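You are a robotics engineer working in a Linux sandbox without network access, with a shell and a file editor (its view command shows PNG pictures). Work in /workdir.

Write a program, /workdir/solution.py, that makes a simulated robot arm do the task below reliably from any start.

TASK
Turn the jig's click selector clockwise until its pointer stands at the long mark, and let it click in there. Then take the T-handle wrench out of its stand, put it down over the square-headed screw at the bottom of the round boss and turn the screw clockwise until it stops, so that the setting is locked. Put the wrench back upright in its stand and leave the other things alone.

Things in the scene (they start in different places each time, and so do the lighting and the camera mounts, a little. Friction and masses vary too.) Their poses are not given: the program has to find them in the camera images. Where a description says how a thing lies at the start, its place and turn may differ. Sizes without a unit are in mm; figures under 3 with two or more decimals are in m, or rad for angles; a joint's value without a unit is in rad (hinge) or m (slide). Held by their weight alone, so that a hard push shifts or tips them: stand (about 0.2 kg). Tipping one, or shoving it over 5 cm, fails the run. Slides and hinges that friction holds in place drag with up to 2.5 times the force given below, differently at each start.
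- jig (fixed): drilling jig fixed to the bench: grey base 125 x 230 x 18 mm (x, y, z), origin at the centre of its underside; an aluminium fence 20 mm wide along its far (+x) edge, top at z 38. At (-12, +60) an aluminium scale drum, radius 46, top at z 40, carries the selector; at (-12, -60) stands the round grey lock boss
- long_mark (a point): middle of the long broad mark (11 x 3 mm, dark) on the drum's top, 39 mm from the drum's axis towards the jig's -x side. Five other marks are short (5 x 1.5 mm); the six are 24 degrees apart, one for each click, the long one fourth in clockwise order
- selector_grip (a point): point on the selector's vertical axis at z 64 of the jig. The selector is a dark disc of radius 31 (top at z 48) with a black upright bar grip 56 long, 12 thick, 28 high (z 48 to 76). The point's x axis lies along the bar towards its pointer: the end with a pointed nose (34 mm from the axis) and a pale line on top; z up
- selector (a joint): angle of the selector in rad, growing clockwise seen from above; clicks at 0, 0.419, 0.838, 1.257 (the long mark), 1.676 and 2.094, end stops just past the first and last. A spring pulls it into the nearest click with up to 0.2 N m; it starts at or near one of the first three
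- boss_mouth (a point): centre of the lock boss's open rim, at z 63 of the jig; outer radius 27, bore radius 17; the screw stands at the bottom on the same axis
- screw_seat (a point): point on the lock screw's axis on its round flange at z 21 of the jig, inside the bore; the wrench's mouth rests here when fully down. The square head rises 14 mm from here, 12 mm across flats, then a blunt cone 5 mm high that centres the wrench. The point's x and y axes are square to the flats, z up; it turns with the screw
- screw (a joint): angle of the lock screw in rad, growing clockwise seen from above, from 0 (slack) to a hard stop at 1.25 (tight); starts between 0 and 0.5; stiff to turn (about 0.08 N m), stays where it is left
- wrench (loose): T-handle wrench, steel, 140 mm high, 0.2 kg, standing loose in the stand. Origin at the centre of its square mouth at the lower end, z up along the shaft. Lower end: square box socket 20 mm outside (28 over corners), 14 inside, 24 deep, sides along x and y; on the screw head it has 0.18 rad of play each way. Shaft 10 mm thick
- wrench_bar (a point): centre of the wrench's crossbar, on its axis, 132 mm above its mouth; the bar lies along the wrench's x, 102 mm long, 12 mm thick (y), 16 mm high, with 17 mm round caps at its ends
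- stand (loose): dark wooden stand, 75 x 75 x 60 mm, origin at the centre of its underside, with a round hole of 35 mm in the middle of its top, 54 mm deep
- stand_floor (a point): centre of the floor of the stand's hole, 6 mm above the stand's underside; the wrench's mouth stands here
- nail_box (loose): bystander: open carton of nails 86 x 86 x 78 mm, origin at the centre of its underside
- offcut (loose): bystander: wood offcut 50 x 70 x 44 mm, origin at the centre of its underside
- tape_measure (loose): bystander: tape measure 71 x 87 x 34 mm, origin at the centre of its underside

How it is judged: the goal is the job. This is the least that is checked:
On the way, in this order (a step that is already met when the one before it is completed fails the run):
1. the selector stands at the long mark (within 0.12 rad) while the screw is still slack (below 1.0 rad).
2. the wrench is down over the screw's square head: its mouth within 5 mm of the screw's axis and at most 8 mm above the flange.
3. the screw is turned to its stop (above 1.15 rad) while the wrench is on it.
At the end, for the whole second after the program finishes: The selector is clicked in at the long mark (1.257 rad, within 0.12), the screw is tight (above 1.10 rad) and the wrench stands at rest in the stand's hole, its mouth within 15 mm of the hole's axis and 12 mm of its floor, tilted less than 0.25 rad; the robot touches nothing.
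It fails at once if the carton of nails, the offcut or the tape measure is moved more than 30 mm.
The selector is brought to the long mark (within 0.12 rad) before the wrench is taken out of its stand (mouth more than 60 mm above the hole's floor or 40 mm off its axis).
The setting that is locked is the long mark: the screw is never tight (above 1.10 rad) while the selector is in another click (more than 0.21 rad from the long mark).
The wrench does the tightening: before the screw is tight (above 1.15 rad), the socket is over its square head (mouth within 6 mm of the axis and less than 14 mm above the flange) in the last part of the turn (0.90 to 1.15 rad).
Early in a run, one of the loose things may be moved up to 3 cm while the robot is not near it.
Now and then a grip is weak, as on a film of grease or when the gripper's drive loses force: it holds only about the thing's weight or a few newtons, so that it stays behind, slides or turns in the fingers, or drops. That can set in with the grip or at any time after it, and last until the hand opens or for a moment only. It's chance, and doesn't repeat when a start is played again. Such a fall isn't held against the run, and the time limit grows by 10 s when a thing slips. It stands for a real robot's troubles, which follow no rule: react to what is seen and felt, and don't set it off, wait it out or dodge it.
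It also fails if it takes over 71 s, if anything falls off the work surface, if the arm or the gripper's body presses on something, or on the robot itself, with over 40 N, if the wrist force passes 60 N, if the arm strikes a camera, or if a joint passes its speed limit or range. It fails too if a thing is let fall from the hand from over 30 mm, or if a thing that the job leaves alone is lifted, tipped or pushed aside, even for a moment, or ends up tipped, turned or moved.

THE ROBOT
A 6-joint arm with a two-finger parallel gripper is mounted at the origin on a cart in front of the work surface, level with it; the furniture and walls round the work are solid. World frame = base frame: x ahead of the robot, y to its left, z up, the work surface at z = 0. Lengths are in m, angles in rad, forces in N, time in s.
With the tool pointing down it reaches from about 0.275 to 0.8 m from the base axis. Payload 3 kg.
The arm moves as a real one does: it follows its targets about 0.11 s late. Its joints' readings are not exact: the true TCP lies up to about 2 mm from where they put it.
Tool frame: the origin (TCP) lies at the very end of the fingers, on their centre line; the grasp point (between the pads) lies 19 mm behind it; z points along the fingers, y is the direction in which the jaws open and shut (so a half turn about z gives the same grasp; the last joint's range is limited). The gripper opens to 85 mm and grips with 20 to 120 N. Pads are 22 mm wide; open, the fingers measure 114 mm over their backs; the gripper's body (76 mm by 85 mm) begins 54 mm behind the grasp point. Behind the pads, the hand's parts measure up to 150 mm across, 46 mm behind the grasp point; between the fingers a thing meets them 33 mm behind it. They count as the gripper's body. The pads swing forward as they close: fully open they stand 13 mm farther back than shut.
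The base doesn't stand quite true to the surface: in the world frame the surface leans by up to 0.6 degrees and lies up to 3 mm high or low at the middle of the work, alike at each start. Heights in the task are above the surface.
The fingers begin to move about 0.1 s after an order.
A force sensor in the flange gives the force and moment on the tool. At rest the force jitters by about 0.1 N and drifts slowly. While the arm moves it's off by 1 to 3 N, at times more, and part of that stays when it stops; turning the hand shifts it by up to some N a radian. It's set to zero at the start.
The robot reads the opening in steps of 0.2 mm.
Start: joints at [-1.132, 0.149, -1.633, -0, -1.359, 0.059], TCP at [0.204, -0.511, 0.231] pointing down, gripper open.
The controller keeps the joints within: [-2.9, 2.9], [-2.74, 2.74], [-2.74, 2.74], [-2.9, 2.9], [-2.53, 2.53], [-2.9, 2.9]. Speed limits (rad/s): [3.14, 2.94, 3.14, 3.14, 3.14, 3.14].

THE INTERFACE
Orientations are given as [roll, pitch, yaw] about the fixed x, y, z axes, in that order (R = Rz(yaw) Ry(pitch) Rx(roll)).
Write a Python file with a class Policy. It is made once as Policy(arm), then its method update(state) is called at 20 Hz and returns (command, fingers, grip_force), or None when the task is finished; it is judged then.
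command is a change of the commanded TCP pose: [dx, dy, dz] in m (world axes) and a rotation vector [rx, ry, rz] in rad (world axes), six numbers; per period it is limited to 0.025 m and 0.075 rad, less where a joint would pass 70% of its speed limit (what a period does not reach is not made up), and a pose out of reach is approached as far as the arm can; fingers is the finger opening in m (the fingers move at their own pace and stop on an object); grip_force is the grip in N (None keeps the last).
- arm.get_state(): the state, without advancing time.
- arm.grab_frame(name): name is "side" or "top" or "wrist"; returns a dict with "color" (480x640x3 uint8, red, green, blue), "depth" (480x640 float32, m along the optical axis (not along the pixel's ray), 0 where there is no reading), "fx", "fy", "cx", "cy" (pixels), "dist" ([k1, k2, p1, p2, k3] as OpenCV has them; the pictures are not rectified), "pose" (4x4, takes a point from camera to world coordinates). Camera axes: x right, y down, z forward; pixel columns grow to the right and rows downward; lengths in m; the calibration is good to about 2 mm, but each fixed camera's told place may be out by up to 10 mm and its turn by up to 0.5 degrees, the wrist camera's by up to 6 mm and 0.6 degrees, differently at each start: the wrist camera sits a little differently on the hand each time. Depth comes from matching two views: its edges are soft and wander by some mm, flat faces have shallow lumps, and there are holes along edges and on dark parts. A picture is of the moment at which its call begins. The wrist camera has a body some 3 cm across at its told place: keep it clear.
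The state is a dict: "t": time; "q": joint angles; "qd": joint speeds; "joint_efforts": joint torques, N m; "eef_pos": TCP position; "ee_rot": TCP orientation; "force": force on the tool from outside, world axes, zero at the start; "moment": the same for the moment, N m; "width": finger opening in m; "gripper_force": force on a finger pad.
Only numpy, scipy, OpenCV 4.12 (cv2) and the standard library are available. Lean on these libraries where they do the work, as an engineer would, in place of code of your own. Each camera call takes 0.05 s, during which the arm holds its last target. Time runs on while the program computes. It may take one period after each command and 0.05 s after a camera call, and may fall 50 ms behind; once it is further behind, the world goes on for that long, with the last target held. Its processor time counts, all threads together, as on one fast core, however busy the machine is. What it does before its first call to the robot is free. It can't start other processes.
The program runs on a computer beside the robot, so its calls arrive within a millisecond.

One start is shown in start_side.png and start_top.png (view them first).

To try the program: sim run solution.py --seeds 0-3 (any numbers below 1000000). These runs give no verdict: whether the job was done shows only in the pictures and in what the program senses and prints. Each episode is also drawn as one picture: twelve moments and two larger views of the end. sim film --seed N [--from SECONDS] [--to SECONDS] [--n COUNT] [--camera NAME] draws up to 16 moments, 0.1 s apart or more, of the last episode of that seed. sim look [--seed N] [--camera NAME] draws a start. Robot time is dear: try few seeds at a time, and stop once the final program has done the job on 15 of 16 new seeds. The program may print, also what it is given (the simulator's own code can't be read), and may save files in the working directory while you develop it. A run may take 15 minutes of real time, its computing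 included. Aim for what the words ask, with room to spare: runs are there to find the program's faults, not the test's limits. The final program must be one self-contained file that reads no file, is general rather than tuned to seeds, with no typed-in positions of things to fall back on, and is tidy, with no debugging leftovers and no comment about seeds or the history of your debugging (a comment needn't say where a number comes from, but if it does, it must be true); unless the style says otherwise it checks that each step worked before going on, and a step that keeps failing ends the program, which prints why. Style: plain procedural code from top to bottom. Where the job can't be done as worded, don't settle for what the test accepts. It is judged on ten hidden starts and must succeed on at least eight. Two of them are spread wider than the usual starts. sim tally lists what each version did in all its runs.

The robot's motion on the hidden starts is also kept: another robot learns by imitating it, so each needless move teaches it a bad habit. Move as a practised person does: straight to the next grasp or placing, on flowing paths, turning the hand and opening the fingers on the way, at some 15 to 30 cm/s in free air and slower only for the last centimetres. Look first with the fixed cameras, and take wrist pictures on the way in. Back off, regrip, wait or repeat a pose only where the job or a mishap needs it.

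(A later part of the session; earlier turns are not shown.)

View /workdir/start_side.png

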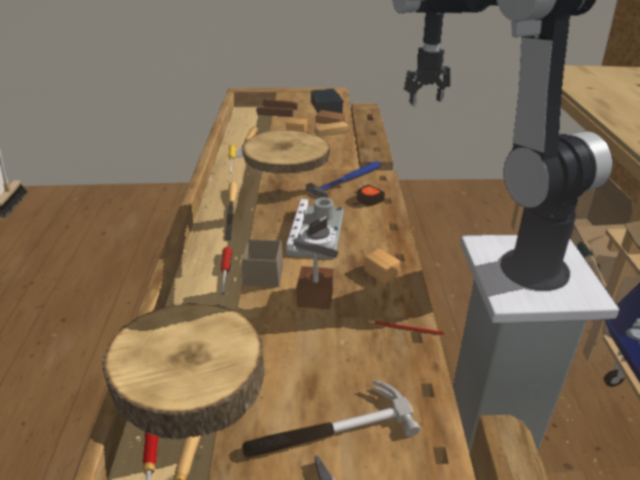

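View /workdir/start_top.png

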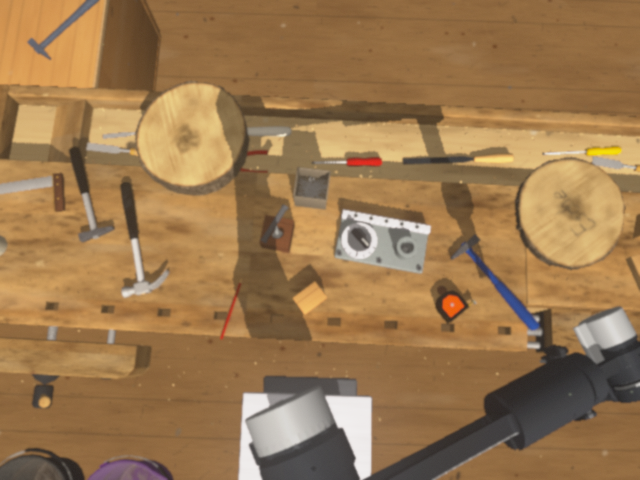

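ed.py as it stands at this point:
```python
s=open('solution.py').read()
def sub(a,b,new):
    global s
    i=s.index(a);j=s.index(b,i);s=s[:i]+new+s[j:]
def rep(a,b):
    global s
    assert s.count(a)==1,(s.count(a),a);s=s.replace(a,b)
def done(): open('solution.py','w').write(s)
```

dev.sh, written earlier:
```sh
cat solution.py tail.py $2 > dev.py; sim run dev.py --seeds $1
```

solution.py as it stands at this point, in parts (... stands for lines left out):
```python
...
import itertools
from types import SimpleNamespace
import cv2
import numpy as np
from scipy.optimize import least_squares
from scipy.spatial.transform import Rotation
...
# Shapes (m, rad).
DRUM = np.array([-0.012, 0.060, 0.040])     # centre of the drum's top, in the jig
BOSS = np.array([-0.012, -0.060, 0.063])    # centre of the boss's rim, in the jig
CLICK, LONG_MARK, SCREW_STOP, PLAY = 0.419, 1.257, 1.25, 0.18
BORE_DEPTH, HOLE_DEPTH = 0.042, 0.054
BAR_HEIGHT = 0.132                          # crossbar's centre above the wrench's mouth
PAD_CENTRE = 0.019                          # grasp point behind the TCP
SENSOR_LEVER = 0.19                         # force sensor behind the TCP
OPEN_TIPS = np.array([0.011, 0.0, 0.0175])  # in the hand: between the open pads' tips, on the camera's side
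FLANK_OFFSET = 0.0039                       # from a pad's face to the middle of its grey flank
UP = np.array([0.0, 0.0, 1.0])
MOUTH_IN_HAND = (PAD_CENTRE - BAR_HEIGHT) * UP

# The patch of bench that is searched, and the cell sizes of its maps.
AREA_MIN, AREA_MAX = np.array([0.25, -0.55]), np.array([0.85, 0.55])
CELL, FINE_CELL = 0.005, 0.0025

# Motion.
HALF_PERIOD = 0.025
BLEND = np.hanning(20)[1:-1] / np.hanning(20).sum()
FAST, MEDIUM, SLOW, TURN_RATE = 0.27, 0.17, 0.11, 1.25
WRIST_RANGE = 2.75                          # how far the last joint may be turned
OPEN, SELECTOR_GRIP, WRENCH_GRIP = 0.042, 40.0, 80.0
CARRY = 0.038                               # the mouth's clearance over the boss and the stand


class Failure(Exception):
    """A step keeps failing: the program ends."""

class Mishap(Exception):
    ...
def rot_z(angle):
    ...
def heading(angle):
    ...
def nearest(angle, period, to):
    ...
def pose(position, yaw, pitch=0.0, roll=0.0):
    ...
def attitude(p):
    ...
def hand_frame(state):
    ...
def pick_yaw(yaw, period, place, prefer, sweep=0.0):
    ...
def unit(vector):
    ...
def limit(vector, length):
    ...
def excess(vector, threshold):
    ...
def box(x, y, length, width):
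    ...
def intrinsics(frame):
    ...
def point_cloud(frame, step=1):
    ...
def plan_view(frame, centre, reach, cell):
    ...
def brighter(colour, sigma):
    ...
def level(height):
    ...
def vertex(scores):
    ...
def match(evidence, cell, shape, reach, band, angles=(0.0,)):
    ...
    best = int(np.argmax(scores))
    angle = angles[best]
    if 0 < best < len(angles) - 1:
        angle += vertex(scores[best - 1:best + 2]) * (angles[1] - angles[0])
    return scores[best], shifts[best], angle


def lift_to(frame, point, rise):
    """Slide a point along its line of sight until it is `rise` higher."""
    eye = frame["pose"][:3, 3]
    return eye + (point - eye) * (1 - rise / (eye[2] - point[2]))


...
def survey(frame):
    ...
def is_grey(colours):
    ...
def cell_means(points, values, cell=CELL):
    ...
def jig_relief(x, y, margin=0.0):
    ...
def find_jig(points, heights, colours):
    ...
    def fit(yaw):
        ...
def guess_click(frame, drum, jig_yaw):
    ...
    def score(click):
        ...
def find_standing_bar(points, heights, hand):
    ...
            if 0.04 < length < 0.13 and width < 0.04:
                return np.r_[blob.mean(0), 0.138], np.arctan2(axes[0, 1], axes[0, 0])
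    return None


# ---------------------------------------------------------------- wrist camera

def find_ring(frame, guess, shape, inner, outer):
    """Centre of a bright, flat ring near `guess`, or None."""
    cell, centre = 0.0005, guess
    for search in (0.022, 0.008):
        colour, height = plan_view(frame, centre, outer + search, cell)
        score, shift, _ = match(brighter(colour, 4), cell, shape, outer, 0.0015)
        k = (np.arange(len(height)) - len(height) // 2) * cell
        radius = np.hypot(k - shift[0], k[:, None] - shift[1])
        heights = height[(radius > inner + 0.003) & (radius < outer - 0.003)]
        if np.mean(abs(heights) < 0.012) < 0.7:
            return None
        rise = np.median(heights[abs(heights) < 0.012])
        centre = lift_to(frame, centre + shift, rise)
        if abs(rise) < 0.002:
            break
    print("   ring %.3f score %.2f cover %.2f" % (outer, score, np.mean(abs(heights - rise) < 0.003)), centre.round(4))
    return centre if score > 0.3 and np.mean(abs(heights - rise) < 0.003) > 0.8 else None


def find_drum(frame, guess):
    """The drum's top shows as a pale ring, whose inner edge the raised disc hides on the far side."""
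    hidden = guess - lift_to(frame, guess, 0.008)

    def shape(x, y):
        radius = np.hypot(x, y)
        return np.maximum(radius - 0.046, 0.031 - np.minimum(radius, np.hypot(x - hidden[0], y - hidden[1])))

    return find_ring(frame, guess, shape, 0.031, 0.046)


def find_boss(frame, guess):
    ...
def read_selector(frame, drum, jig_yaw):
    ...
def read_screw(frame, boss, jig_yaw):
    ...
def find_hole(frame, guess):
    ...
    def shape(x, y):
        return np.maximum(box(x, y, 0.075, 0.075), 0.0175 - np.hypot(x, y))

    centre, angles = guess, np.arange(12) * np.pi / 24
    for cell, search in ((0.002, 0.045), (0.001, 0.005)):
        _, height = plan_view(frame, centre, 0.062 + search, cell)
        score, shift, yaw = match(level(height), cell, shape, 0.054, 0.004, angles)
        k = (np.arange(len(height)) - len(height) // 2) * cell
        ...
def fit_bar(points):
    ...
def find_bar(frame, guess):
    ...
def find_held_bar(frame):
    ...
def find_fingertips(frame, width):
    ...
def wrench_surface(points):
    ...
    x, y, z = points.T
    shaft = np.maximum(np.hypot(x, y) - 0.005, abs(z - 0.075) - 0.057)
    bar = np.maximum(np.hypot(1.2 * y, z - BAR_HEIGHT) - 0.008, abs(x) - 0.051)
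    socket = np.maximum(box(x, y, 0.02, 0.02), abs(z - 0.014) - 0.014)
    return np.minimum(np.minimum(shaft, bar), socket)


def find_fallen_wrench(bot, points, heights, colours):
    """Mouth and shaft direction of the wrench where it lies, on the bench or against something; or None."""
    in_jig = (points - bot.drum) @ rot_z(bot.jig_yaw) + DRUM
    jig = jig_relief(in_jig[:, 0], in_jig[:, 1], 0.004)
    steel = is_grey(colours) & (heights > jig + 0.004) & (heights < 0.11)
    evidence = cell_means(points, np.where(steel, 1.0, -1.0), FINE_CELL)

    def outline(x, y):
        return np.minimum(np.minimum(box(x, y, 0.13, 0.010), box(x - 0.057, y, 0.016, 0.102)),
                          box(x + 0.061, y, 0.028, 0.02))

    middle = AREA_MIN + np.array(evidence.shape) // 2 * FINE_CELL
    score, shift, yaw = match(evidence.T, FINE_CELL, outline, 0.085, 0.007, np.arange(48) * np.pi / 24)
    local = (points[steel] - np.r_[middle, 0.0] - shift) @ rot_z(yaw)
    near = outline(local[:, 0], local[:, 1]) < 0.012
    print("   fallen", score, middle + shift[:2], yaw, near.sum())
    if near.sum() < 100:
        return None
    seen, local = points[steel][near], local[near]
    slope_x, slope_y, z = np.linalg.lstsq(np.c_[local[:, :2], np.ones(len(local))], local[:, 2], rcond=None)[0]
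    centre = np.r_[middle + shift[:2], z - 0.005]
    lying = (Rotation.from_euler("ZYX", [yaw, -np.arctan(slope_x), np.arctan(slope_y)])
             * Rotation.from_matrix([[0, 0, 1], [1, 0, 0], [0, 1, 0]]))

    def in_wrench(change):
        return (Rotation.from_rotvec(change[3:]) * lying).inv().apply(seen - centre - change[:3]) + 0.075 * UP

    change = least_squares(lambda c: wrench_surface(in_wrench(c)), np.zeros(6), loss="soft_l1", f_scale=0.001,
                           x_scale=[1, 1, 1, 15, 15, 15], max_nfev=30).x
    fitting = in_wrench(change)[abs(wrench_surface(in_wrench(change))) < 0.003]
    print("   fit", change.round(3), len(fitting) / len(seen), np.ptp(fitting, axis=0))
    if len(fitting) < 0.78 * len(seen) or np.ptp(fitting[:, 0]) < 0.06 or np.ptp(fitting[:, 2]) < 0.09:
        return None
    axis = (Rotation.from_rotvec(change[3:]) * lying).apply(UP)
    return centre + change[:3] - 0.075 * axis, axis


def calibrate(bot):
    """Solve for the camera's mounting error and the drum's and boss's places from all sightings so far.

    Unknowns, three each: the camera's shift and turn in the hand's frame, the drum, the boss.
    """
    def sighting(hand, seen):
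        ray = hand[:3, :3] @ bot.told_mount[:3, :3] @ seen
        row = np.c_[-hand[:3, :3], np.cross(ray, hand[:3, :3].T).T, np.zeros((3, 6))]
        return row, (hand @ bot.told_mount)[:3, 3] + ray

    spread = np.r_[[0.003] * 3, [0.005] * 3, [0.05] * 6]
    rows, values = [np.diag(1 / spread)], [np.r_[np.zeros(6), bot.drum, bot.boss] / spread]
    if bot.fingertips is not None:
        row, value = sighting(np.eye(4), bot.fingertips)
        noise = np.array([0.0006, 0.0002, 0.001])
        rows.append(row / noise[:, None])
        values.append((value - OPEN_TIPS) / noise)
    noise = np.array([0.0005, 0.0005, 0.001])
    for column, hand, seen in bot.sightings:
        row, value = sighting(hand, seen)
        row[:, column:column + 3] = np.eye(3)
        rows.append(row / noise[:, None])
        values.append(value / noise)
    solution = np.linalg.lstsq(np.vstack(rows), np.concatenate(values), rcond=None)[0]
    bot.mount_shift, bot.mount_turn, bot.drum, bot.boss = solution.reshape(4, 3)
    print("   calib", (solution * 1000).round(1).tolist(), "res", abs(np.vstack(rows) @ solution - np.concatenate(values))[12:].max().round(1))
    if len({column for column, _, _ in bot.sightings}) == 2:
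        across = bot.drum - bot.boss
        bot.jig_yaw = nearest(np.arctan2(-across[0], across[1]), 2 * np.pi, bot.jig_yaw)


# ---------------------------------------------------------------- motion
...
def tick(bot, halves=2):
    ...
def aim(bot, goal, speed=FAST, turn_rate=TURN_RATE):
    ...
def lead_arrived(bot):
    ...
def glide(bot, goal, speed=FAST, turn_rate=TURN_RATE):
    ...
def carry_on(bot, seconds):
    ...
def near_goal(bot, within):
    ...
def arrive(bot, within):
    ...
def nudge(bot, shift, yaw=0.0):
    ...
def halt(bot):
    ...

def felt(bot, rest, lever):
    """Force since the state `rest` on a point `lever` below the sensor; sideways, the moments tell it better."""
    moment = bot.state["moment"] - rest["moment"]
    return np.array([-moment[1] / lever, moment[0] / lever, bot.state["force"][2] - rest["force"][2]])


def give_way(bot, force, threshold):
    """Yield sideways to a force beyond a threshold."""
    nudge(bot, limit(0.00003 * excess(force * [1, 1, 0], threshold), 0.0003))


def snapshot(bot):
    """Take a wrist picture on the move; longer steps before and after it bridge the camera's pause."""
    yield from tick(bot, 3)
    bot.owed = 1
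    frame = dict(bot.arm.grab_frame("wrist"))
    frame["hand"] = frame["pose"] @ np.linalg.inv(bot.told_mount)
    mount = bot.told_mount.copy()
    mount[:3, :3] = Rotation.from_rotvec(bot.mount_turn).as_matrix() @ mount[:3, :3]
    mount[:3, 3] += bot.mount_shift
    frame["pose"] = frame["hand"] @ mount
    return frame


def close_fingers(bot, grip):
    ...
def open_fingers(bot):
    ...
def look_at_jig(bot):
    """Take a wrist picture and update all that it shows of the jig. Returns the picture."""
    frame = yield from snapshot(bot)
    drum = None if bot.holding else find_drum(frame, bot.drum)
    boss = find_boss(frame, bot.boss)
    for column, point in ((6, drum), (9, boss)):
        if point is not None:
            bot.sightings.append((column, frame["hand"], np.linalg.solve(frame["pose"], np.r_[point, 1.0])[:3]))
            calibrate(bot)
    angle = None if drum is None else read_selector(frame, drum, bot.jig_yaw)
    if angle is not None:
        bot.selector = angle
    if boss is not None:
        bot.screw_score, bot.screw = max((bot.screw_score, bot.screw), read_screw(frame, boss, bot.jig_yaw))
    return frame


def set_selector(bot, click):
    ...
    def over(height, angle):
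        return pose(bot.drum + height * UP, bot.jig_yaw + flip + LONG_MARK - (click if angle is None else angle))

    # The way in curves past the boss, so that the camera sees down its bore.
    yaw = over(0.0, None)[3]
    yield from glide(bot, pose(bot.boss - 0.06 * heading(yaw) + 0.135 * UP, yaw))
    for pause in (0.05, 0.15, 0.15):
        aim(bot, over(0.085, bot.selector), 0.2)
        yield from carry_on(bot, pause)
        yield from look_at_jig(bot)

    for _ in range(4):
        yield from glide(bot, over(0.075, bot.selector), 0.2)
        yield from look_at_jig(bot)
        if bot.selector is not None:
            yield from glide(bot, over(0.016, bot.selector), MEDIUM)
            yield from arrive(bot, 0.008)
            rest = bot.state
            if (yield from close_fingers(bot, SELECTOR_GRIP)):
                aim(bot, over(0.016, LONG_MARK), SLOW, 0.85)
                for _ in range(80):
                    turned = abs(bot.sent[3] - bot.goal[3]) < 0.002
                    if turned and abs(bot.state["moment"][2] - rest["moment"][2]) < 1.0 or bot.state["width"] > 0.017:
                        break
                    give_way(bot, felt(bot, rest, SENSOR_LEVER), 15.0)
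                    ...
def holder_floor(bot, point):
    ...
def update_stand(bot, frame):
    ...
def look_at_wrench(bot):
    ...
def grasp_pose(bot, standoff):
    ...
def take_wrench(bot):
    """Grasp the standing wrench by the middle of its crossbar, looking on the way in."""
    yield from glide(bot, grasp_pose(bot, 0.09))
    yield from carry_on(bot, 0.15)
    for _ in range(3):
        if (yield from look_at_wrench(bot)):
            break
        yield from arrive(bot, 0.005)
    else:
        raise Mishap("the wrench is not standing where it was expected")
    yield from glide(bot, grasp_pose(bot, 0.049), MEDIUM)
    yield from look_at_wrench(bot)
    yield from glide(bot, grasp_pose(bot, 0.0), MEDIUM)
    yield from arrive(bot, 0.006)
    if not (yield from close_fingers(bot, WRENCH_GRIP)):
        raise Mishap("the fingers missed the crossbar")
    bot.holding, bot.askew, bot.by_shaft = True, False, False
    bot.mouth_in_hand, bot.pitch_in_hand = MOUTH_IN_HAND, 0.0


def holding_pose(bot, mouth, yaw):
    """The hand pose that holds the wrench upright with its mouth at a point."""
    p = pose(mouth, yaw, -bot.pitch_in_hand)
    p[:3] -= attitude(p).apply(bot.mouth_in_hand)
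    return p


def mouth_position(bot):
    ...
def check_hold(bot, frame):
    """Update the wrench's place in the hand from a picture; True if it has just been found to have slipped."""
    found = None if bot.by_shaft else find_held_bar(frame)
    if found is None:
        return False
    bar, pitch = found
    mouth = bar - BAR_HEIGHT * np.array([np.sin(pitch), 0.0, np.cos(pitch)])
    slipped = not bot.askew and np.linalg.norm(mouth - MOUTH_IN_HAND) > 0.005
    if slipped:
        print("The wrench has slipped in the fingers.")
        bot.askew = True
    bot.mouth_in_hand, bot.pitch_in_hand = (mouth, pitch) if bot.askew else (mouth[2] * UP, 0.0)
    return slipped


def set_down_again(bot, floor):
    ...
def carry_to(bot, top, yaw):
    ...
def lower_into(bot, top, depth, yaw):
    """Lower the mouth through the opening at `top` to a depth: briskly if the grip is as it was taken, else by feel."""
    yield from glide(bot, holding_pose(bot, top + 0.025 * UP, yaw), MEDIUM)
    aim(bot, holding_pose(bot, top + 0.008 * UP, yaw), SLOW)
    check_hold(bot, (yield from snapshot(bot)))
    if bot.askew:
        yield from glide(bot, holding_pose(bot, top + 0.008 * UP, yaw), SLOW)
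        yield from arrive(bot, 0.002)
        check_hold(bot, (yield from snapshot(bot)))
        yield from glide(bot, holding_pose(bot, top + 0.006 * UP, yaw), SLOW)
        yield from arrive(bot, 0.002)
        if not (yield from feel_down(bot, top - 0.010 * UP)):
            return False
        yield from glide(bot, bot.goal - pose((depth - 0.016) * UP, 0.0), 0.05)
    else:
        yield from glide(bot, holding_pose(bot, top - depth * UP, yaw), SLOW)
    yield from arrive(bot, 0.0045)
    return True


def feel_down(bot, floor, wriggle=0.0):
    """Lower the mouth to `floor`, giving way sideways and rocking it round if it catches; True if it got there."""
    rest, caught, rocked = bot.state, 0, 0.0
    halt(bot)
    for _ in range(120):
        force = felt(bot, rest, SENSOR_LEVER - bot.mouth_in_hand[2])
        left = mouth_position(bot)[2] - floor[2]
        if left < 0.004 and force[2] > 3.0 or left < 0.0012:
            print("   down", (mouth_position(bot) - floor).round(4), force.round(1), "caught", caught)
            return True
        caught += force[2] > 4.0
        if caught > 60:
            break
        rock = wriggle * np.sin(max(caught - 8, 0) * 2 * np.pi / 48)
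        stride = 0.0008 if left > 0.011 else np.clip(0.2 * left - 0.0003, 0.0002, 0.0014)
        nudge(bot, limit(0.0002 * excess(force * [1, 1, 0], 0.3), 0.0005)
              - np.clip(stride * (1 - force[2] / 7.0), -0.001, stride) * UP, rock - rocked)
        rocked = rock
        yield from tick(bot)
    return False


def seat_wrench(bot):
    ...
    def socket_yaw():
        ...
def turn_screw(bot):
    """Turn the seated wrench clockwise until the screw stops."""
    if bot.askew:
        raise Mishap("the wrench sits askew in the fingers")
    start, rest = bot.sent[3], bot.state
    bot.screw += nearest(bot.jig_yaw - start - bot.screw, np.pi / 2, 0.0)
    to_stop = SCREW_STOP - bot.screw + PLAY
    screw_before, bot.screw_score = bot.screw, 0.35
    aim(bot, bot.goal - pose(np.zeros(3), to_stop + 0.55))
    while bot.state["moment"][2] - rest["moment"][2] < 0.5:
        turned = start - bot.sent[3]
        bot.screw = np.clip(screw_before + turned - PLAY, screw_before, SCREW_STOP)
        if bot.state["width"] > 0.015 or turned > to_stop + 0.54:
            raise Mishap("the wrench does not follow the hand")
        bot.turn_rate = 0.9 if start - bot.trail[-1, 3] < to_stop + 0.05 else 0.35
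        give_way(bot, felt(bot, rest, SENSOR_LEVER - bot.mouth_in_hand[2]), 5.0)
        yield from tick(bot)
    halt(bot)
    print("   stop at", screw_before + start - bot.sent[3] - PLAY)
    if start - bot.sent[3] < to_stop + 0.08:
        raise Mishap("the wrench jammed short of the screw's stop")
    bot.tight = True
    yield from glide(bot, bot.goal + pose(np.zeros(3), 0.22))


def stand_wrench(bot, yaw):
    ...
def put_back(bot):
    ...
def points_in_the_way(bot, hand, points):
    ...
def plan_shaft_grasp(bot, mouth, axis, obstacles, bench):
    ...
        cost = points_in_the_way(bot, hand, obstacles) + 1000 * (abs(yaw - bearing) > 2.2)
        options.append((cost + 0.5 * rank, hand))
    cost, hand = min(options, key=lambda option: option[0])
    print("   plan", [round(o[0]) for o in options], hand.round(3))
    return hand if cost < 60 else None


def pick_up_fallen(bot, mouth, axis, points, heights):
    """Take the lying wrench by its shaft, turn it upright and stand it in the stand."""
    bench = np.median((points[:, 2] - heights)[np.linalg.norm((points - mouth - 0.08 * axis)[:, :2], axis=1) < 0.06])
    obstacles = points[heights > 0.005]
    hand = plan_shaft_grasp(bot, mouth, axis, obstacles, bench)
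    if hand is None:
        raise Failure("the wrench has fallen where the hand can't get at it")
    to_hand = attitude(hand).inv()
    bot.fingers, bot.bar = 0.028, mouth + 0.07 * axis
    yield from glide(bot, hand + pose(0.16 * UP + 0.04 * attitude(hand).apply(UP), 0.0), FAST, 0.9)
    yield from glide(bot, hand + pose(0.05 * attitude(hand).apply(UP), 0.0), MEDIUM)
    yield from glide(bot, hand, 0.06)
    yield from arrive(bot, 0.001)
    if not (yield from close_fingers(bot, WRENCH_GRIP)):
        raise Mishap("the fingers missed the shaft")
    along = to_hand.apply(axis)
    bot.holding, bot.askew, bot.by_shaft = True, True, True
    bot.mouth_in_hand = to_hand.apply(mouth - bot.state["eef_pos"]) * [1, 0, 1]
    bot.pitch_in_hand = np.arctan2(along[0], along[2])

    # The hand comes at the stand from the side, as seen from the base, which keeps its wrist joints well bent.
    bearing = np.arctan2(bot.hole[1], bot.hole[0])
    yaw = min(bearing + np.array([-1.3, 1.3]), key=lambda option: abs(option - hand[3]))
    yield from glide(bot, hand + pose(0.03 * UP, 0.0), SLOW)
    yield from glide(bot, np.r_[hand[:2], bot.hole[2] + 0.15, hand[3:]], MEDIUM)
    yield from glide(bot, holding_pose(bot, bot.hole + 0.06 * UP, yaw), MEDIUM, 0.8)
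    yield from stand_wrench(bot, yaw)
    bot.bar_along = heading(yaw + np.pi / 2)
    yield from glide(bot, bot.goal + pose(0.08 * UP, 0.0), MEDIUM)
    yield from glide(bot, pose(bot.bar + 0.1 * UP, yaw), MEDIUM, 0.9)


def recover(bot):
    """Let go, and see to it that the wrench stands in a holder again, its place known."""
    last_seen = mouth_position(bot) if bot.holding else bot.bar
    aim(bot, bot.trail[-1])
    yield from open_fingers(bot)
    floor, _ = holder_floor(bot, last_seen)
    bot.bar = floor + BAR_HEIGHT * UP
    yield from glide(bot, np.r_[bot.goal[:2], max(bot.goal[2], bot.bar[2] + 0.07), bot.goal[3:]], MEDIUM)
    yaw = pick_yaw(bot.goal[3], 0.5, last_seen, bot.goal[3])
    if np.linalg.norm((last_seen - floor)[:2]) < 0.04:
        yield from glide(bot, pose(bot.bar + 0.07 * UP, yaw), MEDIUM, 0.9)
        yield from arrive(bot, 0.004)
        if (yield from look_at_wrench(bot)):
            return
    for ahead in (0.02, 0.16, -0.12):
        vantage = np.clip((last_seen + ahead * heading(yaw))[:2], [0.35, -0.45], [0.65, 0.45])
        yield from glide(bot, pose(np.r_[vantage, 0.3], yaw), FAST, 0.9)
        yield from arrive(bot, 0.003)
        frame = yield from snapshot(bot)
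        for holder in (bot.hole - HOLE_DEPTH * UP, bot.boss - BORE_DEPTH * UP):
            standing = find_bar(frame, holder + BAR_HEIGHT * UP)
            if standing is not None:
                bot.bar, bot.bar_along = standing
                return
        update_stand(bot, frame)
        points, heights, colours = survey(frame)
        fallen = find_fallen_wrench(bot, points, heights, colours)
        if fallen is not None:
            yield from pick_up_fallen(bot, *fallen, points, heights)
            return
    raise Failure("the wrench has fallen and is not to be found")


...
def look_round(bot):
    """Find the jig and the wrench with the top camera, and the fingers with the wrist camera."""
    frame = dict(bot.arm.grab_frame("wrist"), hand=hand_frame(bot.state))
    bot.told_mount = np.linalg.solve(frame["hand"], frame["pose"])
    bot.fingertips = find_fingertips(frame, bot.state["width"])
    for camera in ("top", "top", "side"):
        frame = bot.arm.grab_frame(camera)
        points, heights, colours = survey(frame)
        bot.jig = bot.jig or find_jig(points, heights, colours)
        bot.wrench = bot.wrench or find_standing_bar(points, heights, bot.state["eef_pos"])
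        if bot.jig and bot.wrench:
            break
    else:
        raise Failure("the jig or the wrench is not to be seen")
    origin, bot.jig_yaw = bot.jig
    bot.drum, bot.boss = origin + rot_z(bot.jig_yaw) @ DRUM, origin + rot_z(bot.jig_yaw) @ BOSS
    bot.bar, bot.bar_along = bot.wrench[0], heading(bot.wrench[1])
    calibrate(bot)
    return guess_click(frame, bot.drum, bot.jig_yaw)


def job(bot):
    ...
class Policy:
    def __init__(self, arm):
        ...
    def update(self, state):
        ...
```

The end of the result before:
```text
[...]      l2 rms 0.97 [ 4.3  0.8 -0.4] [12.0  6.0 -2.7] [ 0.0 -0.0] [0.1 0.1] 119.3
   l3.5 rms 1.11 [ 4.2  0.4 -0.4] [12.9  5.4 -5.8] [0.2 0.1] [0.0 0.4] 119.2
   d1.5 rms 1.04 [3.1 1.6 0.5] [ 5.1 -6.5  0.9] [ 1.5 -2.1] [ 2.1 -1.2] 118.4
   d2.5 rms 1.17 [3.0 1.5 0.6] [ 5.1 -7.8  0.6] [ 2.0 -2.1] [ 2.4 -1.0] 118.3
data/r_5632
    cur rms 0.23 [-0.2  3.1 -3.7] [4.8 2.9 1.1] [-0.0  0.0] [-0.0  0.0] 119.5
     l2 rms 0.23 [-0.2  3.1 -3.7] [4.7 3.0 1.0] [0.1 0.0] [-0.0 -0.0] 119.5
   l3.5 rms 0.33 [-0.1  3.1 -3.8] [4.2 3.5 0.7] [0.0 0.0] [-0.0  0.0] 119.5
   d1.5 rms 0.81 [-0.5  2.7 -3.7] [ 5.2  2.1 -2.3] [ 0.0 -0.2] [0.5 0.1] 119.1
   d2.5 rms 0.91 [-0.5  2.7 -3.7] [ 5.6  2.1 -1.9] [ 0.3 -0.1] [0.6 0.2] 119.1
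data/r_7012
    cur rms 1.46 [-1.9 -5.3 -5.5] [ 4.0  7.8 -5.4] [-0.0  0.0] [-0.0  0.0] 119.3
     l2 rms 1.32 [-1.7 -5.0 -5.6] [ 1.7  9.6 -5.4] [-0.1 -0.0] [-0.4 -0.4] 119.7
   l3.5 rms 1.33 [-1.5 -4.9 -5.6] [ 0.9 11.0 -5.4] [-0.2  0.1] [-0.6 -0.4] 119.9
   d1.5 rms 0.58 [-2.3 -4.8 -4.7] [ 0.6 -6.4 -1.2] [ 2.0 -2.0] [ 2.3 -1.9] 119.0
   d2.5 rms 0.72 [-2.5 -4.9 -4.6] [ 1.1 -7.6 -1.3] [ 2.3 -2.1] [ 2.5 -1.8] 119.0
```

```bash
cd /workdir; cat > z11.py <<'E'
exec(open('z10.py').read().split("M=['cur'")[0])
from scipy.spatial.transform import Slerp
for r in (7012,4871,3636):
    d=load(r,1);b=SimpleNamespace(**d['fr'][-1]['bot']);c=SimpleNamespace(**vars(b));c.sightings=[];calibrate(c);m=c.told_mount.copy();m[:3,:3]=Rotation.from_rotvec(c.mount_turn).as_matrix()@m[:3,:3];m[:3,3]+=c.mount_shift
    print(r)
    for f in d['fr'][2:]:
        f['hand']=f['pose']@np.linalg.inv(b.told_mount);f['pose']=f['hand']@m
        i=[l[0]['t'] for l in d['log']].index(f['st']['t']);s0=d['log'][i-1][0];T0=hand_frame(s0)@m;dt=f['st']['t']-s0['t']
        for k,h,s in b.sightings:
            if np.allclose(h,f['hand']):
                q=(f['pose']@np.r_[s,1])[:3];q0=(f['pose']@np.linalg.solve(T0,np.r_[q,1]))[:3];q0=lift_to(f,q0,q[2]-q0[2])
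                ref=(b.drum if k==6 else b.boss)
                print('  ',k,'t %.2f'%f['st']['t'],'flow cm/s',(q0-q)[:2]/dt*100,'col',(q-ref)[:2]*1e3,'lin',(refine(f,q,k,'l3.5')-ref)[:2]*1e3,'dep',(refine(f,q,k,'d1.5')-ref)[:2]*1e3,'row %.0f'%(240+495*s[1]/s[2]),'posediff %.1f'%(1e3*np.linalg.norm(f['hand'][:3,3]-f['st']['eef_pos'])))
E
python3 z11.py
```

```text
7012
   9 t 2.41 flow cm/s [ 7.1 29.7] col [ 0.7 -1.4] lin [1.4 0.0] dep [ 0.5 -2.9] row 72 posediff 0.0
   6 t 2.91 flow cm/s [13.2 10.8] col [ 2.0 -0.6] lin [2.6 0.0] dep [ 0.7 -2.3] row 81 posediff 0.0
   9 t 2.91 flow cm/s [14.6 14.2] col [3.6 0.4] lin [ 3.0 -0.2] dep [ 1.3 -2.0] row 174 posediff 0.0
   6 t 3.26 flow cm/s [14.2 10.5] col [ 2.4 -0.8] lin [ 2.7 -0.4] dep [ 0.9 -2.1] row 177 posediff 0.0
   9 t 3.26 flow cm/s [15.9 15.2] col [4.1 0.5] lin [ 3.6 -0.2] dep [ 1.8 -1.8] row 278 posediff 0.0
   6 t 5.86 flow cm/s [-7.9  6.8] col [ 0.9 -1.1] lin [ 0.6 -0.9] dep [ 1.6 -2.1] row 255 posediff 0.0
   9 t 5.86 flow cm/s [-15.8 -10.1] col [ 0.4 -3.1] lin [-0.2 -3.5] dep [ 2.6 -1.4] row 273 posediff 0.0
4871
   9 t 2.44 flow cm/s [ 5.4 31.0] col [ 1.3 -2.3] lin [ 0.8 -0.9] dep [ 1.0 -3.8] row 32 posediff 0.0
   9 t 2.69 flow cm/s [ 9.8 19.3] col [ 3.1 -0.1] lin [ 2.8 -0.2] dep [ 1.5 -2.1] row 108 posediff 0.0
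   9 t 2.94 flow cm/s [12.7 16.5] col [ 2.7 -0.6] lin [ 3.1 -0.3] dep [ 2.1 -1.8] row 190 posediff 0.0
   6 t 3.34 flow cm/s [11.8 13.8] col [ 2.7 -1.2] lin [ 2.6 -1.1] dep [ 1.6 -2.2] row 147 posediff 0.0
   9 t 3.34 flow cm/s [13.7 18.4] col [2.9 0.1] lin [3.4 0.2] dep [ 2.1 -0.2] row 329 posediff 0.0
   6 t 6.49 flow cm/s [-9.4  6.0] col [ 0.2 -1.4] lin [ 0.2 -1.4] dep [ 0.9 -2.8] row 269 posediff 0.0
   9 t 6.49 flow cm/s [-17.4 -10.1] col [-0.3 -2.5] lin [-0.3 -2.5] dep [ 2.6 -0.8] row 288 posediff 0.0
3636
   9 t 2.41 flow cm/s [ 8.1 29.2] col [0.1 0.9] lin [0.2 0.6] dep [-0.2  0.2] row 76 posediff 0.0
   9 t 2.66 flow cm/s [11.2 18.3] col [0.3 0.9] lin [-0.1  1.2] dep [0.4 0.7] row 127 posediff 0.0
   6 t 2.91 flow cm/s [12.5 12.0] col [-0.1  0.9] lin [-0.1  1.0] dep [-0.2  0.3] row 100 posediff 0.0
   9 t 2.91 flow cm/s [13.6 15.5] col [0.1 0.4] lin [0.4 0.4] dep [0.7 1.0] row 192 posediff 0.0
   6 t 3.21 flow cm/s [13.4 12.4] col [-0.1  0.5] lin [-0.4  0.5] dep [0.1 0.1] row 179 posediff 0.0
   9 t 3.21 flow cm/s [15.1 16.9] col [0.0 0.2] lin [0.3 0.4] dep [1.3 1.9] row 279 posediff 0.0
   6 t 5.86 flow cm/s [-8.6  5.9] col [0.3 0.2] lin [0.2 0.1] dep [ 0.6 -0.2] row 256 posediff 0.0
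   9 t 5.86 flow cm/s [-14.7 -11.0] col [0.6 0.0] lin [0.7 0.1] dep [2.0 1.1] row 274 posediff 0.0
```

```bash
cd /workdir; cat > e9.py <<'E'
from ed import *
sub("def find_ring(","def find_drum",'''def find_ring(frame, guess, shape, inner, outer):
    """Centre of a pale, flat ring near `guess`, or None."""
    cell = 0.0005
    colour, height = plan_view(frame, guess, outer + 0.024, cell)
    _, shift, _ = match(brighter(colour, 4), cell, shape, outer, 0.0015)
    heights = height[abs(distance_map(height, cell, shift) - (inner + outer) / 2) < (outer - inner) / 2 - 0.003]
    if np.mean(abs(heights) < 0.012) < 0.6:
        return None
    rise = np.median(heights[abs(heights) < 0.012])
    centre = lift_to(frame, guess + shift, rise)

    # Plain contrast finds the middle of an edge that the hand's motion has smeared.
    colour, height = plan_view(frame, centre, outer + 0.010, cell)
    light = colour.mean(2) + 8
    _, shift, _ = match(light / cv2.GaussianBlur(light, (0, 0), 10) - 1, cell, shape, outer, 0.0023)
    heights = height[abs(distance_map(height, cell, shift) - (inner + outer) / 2) < (outer - inner) / 2 - 0.003]
    score = match(brighter(colour, 4), cell, shape, outer, 0.0015)[0]
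    print("   ring %.3f score %.2f cover %.2f" % (outer, score, np.mean(abs(heights) < 0.003)), (centre + shift).round(4))
    return centre + shift if score > 0.3 and np.mean(abs(heights) < 0.003) > 0.75 else None


''')
rep("def lift_to(",'''def distance_map(view, cell, shift):
    """Each pixel's distance from the point `shift` off the middle of a plan view."""
    k = (np.arange(len(view)) - len(view) // 2) * cell
    return np.hypot(k - shift[0], k[:, None] - shift[1])


def lift_to(''')
rep('''        k = (np.arange(len(height)) - len(height) // 2) * cell
        top = height[(np.hypot(k - shift[0], k[:, None] - shift[1]) < 0.036)''','''        top = height[(distance_map(height, cell, shift) < 0.036)''')
sub("def calibrate(","    print(",'''def calibrate(bot):
    """Solve for the wrist camera's errors and the drum's and boss's places from all sightings so far.

    The unknowns are the camera's shift and turn in the hand's frame, the drum and the boss (three each),
    and the time by which a colour picture trails its pose.
    """
    def sighting(hand, seen):
        ray = hand[:3, :3] @ bot.told_mount[:3, :3] @ seen
        row = np.c_[-hand[:3, :3], np.cross(ray, hand[:3, :3].T).T, np.zeros((3, 7))]
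        return row, (hand @ bot.told_mount)[:3, 3] + ray

    spread = np.r_[[0.003] * 3, [0.004] * 3, [0.05] * 6, 0.008]
    rows, values = [np.diag(1 / spread)], [np.r_[np.zeros(6), bot.drum, bot.boss, 0.003] / spread]
    if bot.fingertips is not None:
        row, value = sighting(np.eye(4), bot.fingertips)
        noise = np.array([0.0006, 0.0002, 0.001])
        rows.append(row / noise[:, None])
        values.append((value - OPEN_TIPS) / noise)
    noise = np.array([0.0005, 0.0005, 0.001])
    for column, hand, seen, drift in bot.sightings:
        row, value = sighting(hand, seen)
        row[:, column:column + 3], row[:, 12] = np.eye(3), drift
        rows.append(row / noise[:, None])
        values.append(value / noise)
    solution = np.linalg.lstsq(np.vstack(rows), np.concatenate(values), rcond=None)[0]
    bot.mount_shift, bot.mount_turn, bot.drum, bot.boss = solution[:12].reshape(4, 3)
''')
rep("{column for column, _, _ in bot.sightings}","{column for column, *_ in bot.sightings}")
rep('''            bot.sightings.append((column, frame["hand"], np.linalg.solve(frame["pose"], np.r_[point, 1.0])[:3]))
            calibrate(bot)
''','''            earlier = (frame["motion"] @ np.r_[point, 1.0])[:3]
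            drift = (lift_to(frame, earlier, point[2] - earlier[2]) - point) / frame["interval"]
            bot.sightings.append((column, frame["hand"], np.linalg.solve(frame["pose"], np.r_[point, 1.0])[:3], drift))
    calibrate(bot)
''')
rep('''    yield from tick(bot, 3)
''','''    before = bot.state
    yield from tick(bot, 3)
''')
rep('''    mount = bot.told_mount.copy()
''','''    frame["motion"] = hand_frame(bot.state) @ np.linalg.inv(hand_frame(before))
    frame["interval"] = bot.state["t"] - before["t"]
    mount = bot.told_mount.copy()
''')
rep('''            yield from glide(bot, over(0.016, bot.selector), MEDIUM)
''','''            aim(bot, over(0.016, bot.selector), MEDIUM)
            yield from carry_on(bot, 0.15)
            yield from look_at_jig(bot)
            yield from glide(bot, over(0.016, bot.selector), MEDIUM)
''')
# felt with the full lever
sub("def felt(","def give_way",'''def felt(bot, rest, contact):
    """Force since the state `rest` on a point given in the hand's frame; sideways, the moments tell it better."""
    lever = hand_frame(bot.state)[:3, :3] @ (contact - SENSOR)
    moment, lift = bot.state["moment"] - rest["moment"], bot.state["force"][2] - rest["force"][2]
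    return np.array([(moment[1] + lever[0] * lift) / lever[2], (lever[1] * lift - moment[0]) / lever[2], lift])


''')
import ed
ed.s=ed.s.replace("SENSOR_LEVER - bot.mouth_in_hand[2]","bot.mouth_in_hand")
rep("felt(bot, rest, SENSOR_LEVER)","felt(bot, rest, np.zeros(3))")
rep("SENSOR_LEVER = 0.19                         # force sensor behind the TCP","SENSOR = np.array([0.0, 0.0, 0.19])         # the force sensor, in the hand")
rep("limit(0.0002 * excess(force * [1, 1, 0], 0.3), 0.0005)","limit(0.00015 * excess(force * [1, 1, 0], 2.0 if bot.by_shaft else 0.3), 0.0004)")
# shared wrench fit
sub("    def in_wrench(change):","def calibrate",'''    mouth, rotation, fitting = fit_wrench(seen, centre - 0.075 * lying.apply(UP), lying)
    print("   fit", len(fitting) / len(seen), np.ptp(fitting, axis=0))
    if len(fitting) < 0.78 * len(seen) or np.ptp(fitting[:, 0]) < 0.06 or np.ptp(fitting[:, 2]) < 0.09:
        return None
    return mouth, rotation


def find_held_shaft(frame, mouth, rotation):
    """Refine the pose, in the hand's frame, of a wrench that is held by its shaft."""
    points, _ = point_cloud(dict(frame, pose=np.linalg.solve(frame["hand"], frame["pose"])), 3)
    on_fingers = (abs(points[:, 0]) < 0.015 + 0.2 * np.maximum(points[:, 2] - 0.02, 0)) & (points[:, 2] > -0.004)
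    seen = points[~on_fingers & (wrench_surface(rotation.inv().apply(points - mouth)) < 0.012)]
    if len(seen) < 50:
        return mouth, rotation
    new_mouth, new_rotation, fitting = fit_wrench(seen, mouth, rotation)
    print("   shaft", len(seen), len(fitting), mouth.round(4), new_mouth.round(4), new_rotation.apply(UP).round(3))
    return (new_mouth, new_rotation) if len(fitting) > 0.6 * len(seen) else (mouth, rotation)


''')
rep("def find_fallen_wrench(",'''def fit_wrench(points, mouth, rotation):
    """Fit the wrench to points on it from a rough pose: its mouth, its rotation, and the points that fit."""
    middle = mouth + 0.075 * rotation.apply(UP)
    sample = points[::len(points) // 500 + 1]

    def in_wrench(change, which):
        return (Rotation.from_rotvec(change[3:]) * rotation).inv().apply(which - middle - change[:3]) + 0.075 * UP

    def misfit(change):
        return np.r_[wrench_surface(in_wrench(change, sample)), change * [0.2, 0.2, 0.2, 0.01, 0.01, 0.01]]

    change = least_squares(misfit, np.zeros(6), loss="soft_l1", f_scale=0.0005, x_scale=[1, 1, 1, 15, 15, 15],
                           max_nfev=25).x
    turned, local = Rotation.from_rotvec(change[3:]) * rotation, in_wrench(change, points)
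    return middle + change[:3] - 0.075 * turned.apply(UP), turned, local[abs(wrench_surface(local)) < 0.003]


def find_fallen_wrench(''')
rep('"""Mouth and shaft direction of the wrench where','"""Mouth and rotation of the wrench where')
rep("    found = None if bot.by_shaft else find_held_bar(frame)\n",'''    if bot.by_shaft:
        bot.mouth_in_hand, bot.turn_in_hand = find_held_shaft(frame, bot.mouth_in_hand, bot.turn_in_hand)
        bot.pitch_in_hand = np.arctan2(*bot.turn_in_hand.apply(UP)[[0, 2]])
        return False
    found = find_held_bar(frame)
''')
sub("def pick_up_fallen(","def recover",'''def pick_up_fallen(bot, mouth, rotation, points, heights):
    """Take the lying wrench by its shaft, turn it upright and stand it in the stand."""
    axis = rotation.apply(UP)
    bench = np.median((points[:, 2] - heights)[np.linalg.norm((points - mouth - 0.08 * axis)[:, :2], axis=1) < 0.06])
    hand = plan_shaft_grasp(bot, mouth, axis, points[heights > 0.005], bench)
    if hand is None:
        raise Failure("the wrench has fallen where the hand can't get at it")
    bot.fingers, bot.bar = 0.028, mouth + 0.07 * axis
    yield from glide(bot, hand + pose(0.12 * UP + 0.04 * attitude(hand).apply(UP), 0.0), FAST, 1.1)
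    yield from glide(bot, hand + pose(0.05 * attitude(hand).apply(UP), 0.0), MEDIUM)
    yield from glide(bot, hand, 0.07)
    yield from arrive(bot, 0.001)
    if not (yield from close_fingers(bot, WRENCH_GRIP)):
        raise Mishap("the fingers missed the shaft")
    bot.holding, bot.askew, bot.by_shaft = True, True, True
    bot.mouth_in_hand = attitude(hand).inv().apply(mouth - bot.state["eef_pos"])
    bot.turn_in_hand = attitude(hand).inv() * rotation
    yield from glide(bot, hand + pose(0.03 * UP, 0.0), SLOW)
    yield from glide(bot, np.r_[hand[:2], bot.hole[2] + 0.15, hand[3:]], MEDIUM)
    check_hold(bot, (yield from snapshot(bot)))

    # The hand comes at the stand from a free side, crosswise to the arm, which keeps its wrist joints well bent.
    others = bot.clutter[np.linalg.norm((bot.clutter - bot.hole)[:, :2], axis=1) > 0.075]

    def trouble(yaw):
        return points_in_the_way(bot, holding_pose(bot, bot.hole - 0.06 * UP, yaw), others) + abs(yaw - hand[3])

    yaw = min(np.arctan2(bot.hole[1], bot.hole[0]) + np.array([-1.8, -1.4, -1.0, 1.0, 1.4, 1.8]), key=trouble)
    yield from glide(bot, holding_pose(bot, bot.hole + 0.06 * UP, yaw), MEDIUM, 0.8)
    yield from stand_wrench(bot, yaw)
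    bot.bar_along = heading(yaw + np.pi / 2)
    yield from glide(bot, bot.goal + pose(0.08 * UP, 0.0), MEDIUM)
    yield from glide(bot, pose(bot.bar + 0.1 * UP, yaw), MEDIUM, 0.9)


''')
rep("    origin, bot.jig_yaw = bot.jig\n","    bot.clutter = np.c_[points[:, :2], heights][(heights > 0.025) & (heights < 0.11)]\n    origin, bot.jig_yaw = bot.jig\n")
rep("    aim(bot, bot.trail[-1])\n",'''    bot.trail[:, 2] = np.maximum(bot.trail[:, 2], bot.state["eef_pos"][2])
    aim(bot, bot.trail[-1])
''')
rep('''    else:
        yield from glide(bot, holding_pose(bot, top - depth * UP, yaw), SLOW)
    yield from arrive(bot, 0.0045)
''','''    else:
        # Held lightly, a wrench that has sunk unseen slides back up when it lands instead of jarring the arm.
        bot.grip = LIGHT_GRIP
        yield from glide(bot, holding_pose(bot, top - depth * UP, yaw), SLOW)
    yield from arrive(bot, 0.0045)
    bot.grip = WRENCH_GRIP
''')
rep("OPEN, SELECTOR_GRIP, WRENCH_GRIP = 0.042, 40.0, 80.0","OPEN = 0.042\nLIGHT_GRIP, SELECTOR_GRIP, WRENCH_GRIP = 22.0, 40.0, 80.0")
done()
E
python3 e9.py; sh dev.sh 11 i1.py | grep -vE "drawn|hole s";  sh dev.sh 15 | grep -vE "drawn|hole s"; sh dev.sh 13 i3.py | grep -vE "ring|drawn|screw 0|calib|hole s"
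```

```text
seed 11: stopped at 34.48 s: the force at the wrist passed 60 N (34.48 s, 0.41 s of it while the program computed)
  peaks (forces smoothed over 0.04 s; joint_speed as a share of its limit): {'wrist_N': 60.79, 'joint_speed': 0.52}
  printed:
    /workdir/data/r_4871
     0.00    calib [4.1, 2.1, 0.2, 0.5, -0.9, -0.4, 551.2, 140.2, 40.0, 506.5, 28.8, 63.0, 3.0] res 0.3
     0.00    click 0.419
     2.44    ring 0.027 score 0.50 cover 0.77 [0.5178 0.0262 0.0663]
     2.44    calib [4.1, 2.1, 0.2, 0.5, -0.9, -0.4, 551.2, 140.2, 40.0, 517.6, 25.3, 66.3, 3.0] res 0.3
     2.44    screw 0.48 -0.006
     2.69    ring 0.027 score 0.53 cover 0.86 [0.5195 0.0273 0.0664]
     2.69    calib [4.0, 1.8, 0.2, 1.7, -1.2, -2.3, 551.2, 140.2, 40.0, 518.8, 27.2, 66.4, -1.6] res 1.7
     2.69    screw 0.60 0.073
     2.94    ring 0.027 score 0.56 cover 0.99 [0.5194 0.0272 0.0666]
     2.94    calib [3.9, 1.7, 0.2, 2.1, -1.8, -3.4, 551.2, 140.2, 40.0, 519.1, 27.3, 66.5, -1.4] res 2.1
     2.94    screw 0.60 0.097
     3.34    ring 0.046 score 0.52 cover 0.92 [0.563  0.1376 0.0433]
     3.34    ring 0.027 score 0.51 cover 0.88 [0.5196 0.0281 0.0665]
     3.34    calib [3.7, 1.6, 0.3, 3.4, -3.4, -3.3, 563.2, 138.1, 43.3, 519.4, 27.9, 66.5, -1.8] res 2.4
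     3.34    selector 0.88 0.432
     3.59    ring 0.046 score 0.55 cover 0.90 [0.5628 0.1377 0.0432]
     3.59    calib [3.7, 1.6, 0.3, 3.4, -3.2, -3.1, 563.0, 138.0, 43.3, 519.4, 27.8, 66.5, -1.4] res 2.3
     3.59    selector 0.89 0.423
     6.49    ring 0.046 score 0.66 cover 0.88 [0.5607 0.1376 0.0431]
     6.49    ring 0.027 score 0.59 cover 0.92 [0.5163 0.0254 0.0665]
     6.49    calib [3.8, 1.6, 0.2, 6.0, -2.0, 0.3, 561.6, 137.3, 43.2, 518.1, 26.3, 66.4, 7.3] res 2.9
     6.49    selector 0.87 1.268
     8.04    bar [ 0.5029 -0.199   0.1408] [ 0.751 -0.66  -0.012] 0.0979
     8.39    bar [ 0.5024 -0.1995  0.141 ] [ 0.741 -0.672 -0.009] 0.1012
    10.09    held [-0.      0.0001  0.0179] 0.011
    10.64 INJECT [ 0.511 -0.145  0.223]
    10.89 Taking the wrench anew: the wrench slipped out of the fingers.
    12.09    fallen 0.9024492502212524 [ 0.49982437 -0.0981485 ] 2.067968679351081 4027
    12.09    fit 0.9535634467345419 [0.1054961  0.02244438 0.1422301 ]
    12.09    plan [1052, 1056, 1106, 1048, 1044, 1048, 1053, 1044, 47, 52, 103, 42, 33, 38, 45, 34, 1060, 1064, 1110, 1056, 1052, 1056, 1059, 1052, 55, 60, 107, 50, 41, 46, 53, 42] [ 0.497 -0.093  0.012 -1.072 -0.346  0.   ]
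    15.69 Taking the wrench anew: the wrench slipped out of the fingers.
    17.89    fallen 0.7763010263442993 [ 0.49713405 -0.09735958] 2.088416419988456 3210
    17.89    fit 0.9096573208722741 [0.08147316 0.02197272 0.14464495]
    17.89    plan [1024, 1022, 1038, 1028, 1027, 1028, 1032, 1028, 36, 28, 43, 42, 45, 46, 46, 44, 1028, 1030, 1042, 1032, 1031, 1036, 1040, 1034, 39, 34, 47, 46, 49, 54, 53, 50] [ 0.49  -0.086  0.013 -1.059 -0.492  0.   ]
    22.56    shaft 1126 1071 [ 0.0806  0.0003 -0.0419] [ 0.0794 -0.0008 -0.0428] [-0.849  0.009  0.528]
    24.71    shaft 1098 1057 [ 0.0794 -0.0008 -0.0428] [ 0.0791 -0.0009 -0.0426] [-0.85   0.007  0.527]
    24.91    shaft 1095 1051 [ 0.0791 -0.0009 -0.0426] [ 0.0797 -0.0006 -0.0429] [-0.85   0.005  0.528]
    25.51    shaft 1497 1043 [ 0.0797 -0.0006 -0.0429] [ 0.0829 -0.0007 -0.0443] [-0.855  0.01   0.519]
    26.56    down [ 0.0001 -0.0009  0.0011] [-0.1  0.7 -0.7] caught 0
    28.31    down [-0.0001 -0.0012  0.0012] [ 0.3 -1.7  2.1] caught 0
    32.06    bar [ 0.5003 -0.2022  0.1412] [ 1.     0.028 -0.009] 0.1008
    32.41    bar [ 0.5009 -0.202   0.141 ] [ 1.     0.005 -0.016] 0.1017
1 run
seed 15: ran (21.83 s, 0.08 s of it while the program computed)
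  peaks (forces smoothed over 0.04 s; joint_speed as a share of its limit): {'wrist_N': 28.89, 'joint_speed': 0.51}
  printed:
    /workdir/data/r_7012
     0.00    calib [-1.7, -4.4, -5.0, -1.1, -0.2, 0.6, 521.2, 120.2, 40.0, 476.5, 8.8, 63.0, 3.0] res 0.6
     0.00    click 0.838
     2.38    ring 0.027 score 0.51 cover 0.91 [0.4788 0.005  0.0649]
     2.38    calib [-1.7, -4.4, -5.0, -1.1, -0.2, 0.6, 521.2, 120.2, 40.0, 478.6, 4.1, 64.9, 3.0] res 0.6
     2.38    screw 0.51 -0.038
     2.63    ring 0.046 score 0.27 cover 0.58 [0.5221 0.1176 0.0422]
     2.63    ring 0.027 score 0.52 cover 0.77 [0.48   0.0059 0.0643]
     2.63    calib [-1.8, -4.5, -5.0, -0.7, 0.0, -0.8, 521.2, 120.2, 40.0, 479.5, 5.8, 64.6, -1.6] res 1.2
     2.63    screw 0.46 0.029
     2.88    ring 0.046 score 0.50 cover 0.90 [0.5222 0.117  0.042 ]
     2.88    ring 0.027 score 0.56 cover 0.89 [0.4805 0.0054 0.0646]
     2.88    calib [-1.9, -4.7, -5.0, -0.4, -0.7, -2.6, 522.3, 116.9, 42.1, 479.7, 5.2, 64.6, 0.7] res 1.7
     2.88    selector 0.88 0.870
     2.88    screw 0.38 0.062
     3.23    ring 0.046 score 0.47 cover 0.88 [0.5223 0.1165 0.0423]
     3.23    ring 0.027 score 0.55 cover 0.97 [0.481  0.0056 0.0649]
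     3.23    calib [-2.1, -4.9, -4.9, 0.3, -2.2, -4.6, 522.6, 116.7, 42.3, 480.2, 5.3, 64.7, 0.7] res 1.9
     3.23    selector 0.88 0.868
     3.48    ring 0.046 score 0.63 cover 0.89 [0.5219 0.1157 0.0424]
     3.48    ring 0.027 score 0.63 cover 1.00 [0.4799 0.0045 0.0653]
     3.48    calib [-2.1, -4.8, -5.0, -0.5, -1.1, -3.9, 521.6, 115.9, 42.3, 479.5, 4.4, 64.9, 4.5] res 2.0
     3.48    selector 0.89 0.867
     5.83    ring 0.046 score 0.57 cover 0.90 [0.5206 0.1162 0.0425]
     5.83    ring 0.027 score 0.63 cover 0.93 [0.477  0.0024 0.0651]
     5.83    calib [-2.2, -4.7, -5.0, 0.1, -0.8, -2.3, 520.9, 115.6, 42.4, 478.7, 3.7, 64.9, 9.0] res 2.7
     5.83    selector 0.90 1.265
     7.03    bar [ 0.4825 -0.1497  0.1402] [ 0.806 -0.591 -0.028] 0.0979
     7.38    bar [ 0.4822 -0.1499  0.1403] [ 0.801 -0.598 -0.027] 0.1004
     9.08    held [0.0006 0.0004 0.0186] -0.004
     9.73    ring 0.027 score 0.26 cover 0.58 [0.4784 0.0076 0.0657]
     9.73    calib [-2.2, -4.7, -5.0, 0.1, -0.8, -2.3, 520.9, 115.6, 42.4, 478.7, 3.7, 64.9, 9.0] res 2.7
     9.73    held [0.0006 0.0002 0.0186] -0.007
     9.93    held [0.0007 0.     0.0185] -0.013
    13.98    down [-0.0017  0.0003  0.0011] [ 0.3 -0.1  0.4] caught 30
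    14.03    held [0.0007 0.0005 0.0185] -0.005
    16.63    stop at 1.5071707482316958
    17.38    held [ 0.0007 -0.0003  0.0185] -0.002
    18.03    held [ 0.0006 -0.      0.0186] -0.000
    18.23    held [0.0007 0.0001 0.0185] -0.002
    19.48    down [ 0.0004 -0.0008  0.0019] [-0.4 -0.1  3.4] caught 0
    20.48    bar [ 0.4845 -0.153   0.1405] [ 0.24  -0.97  -0.037] 0.1009
    20.48 Done: selector at the long mark, screw tight, wrench in its stand.
1 run
seed 13: stopped at 19.49 s: the force at the wrist passed 60 N (19.49 s, 0.11 s of it while the program computed)
  peaks (forces smoothed over 0.04 s; joint_speed as a share of its limit): {'wrist_N': 60.14, 'joint_speed': 0.5}
  printed:
    /workdir/data/r_5632
     0.00    click 0.419
     2.71    selector 0.87 0.437
     2.96    selector 0.89 0.421
     5.86    selector 0.87 1.264
     7.51    bar [0.5736 0.2207 0.142 ] [ 0.237  0.971 -0.009] 0.101
     7.86    bar [0.5736 0.2224 0.1423] [0.237 0.971 0.004] 0.1001
     9.51    held [ 0.0005 -0.0001  0.0181] -0.012
    11.46    held [ 0.0005 -0.0001  0.0181] -0.008
    11.66    held [ 0.0002 -0.0003  0.0181] -0.008
    13.66    down [ 0.0002 -0.0003  0.0011] [-0.1  0.1  0.5] caught 0
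    13.71    held [0.0004 0.     0.0182] -0.000
    15.71    stop at 1.524857094738067
    16.46    held [0.     0.     0.0183] -0.003
    18.36    held [0.0001 0.0005 0.018 ] -0.006
    18.56    held [0.0001 0.     0.0183] -0.005
    18.91 INJECT [0.576 0.22  0.199]
1 run
```

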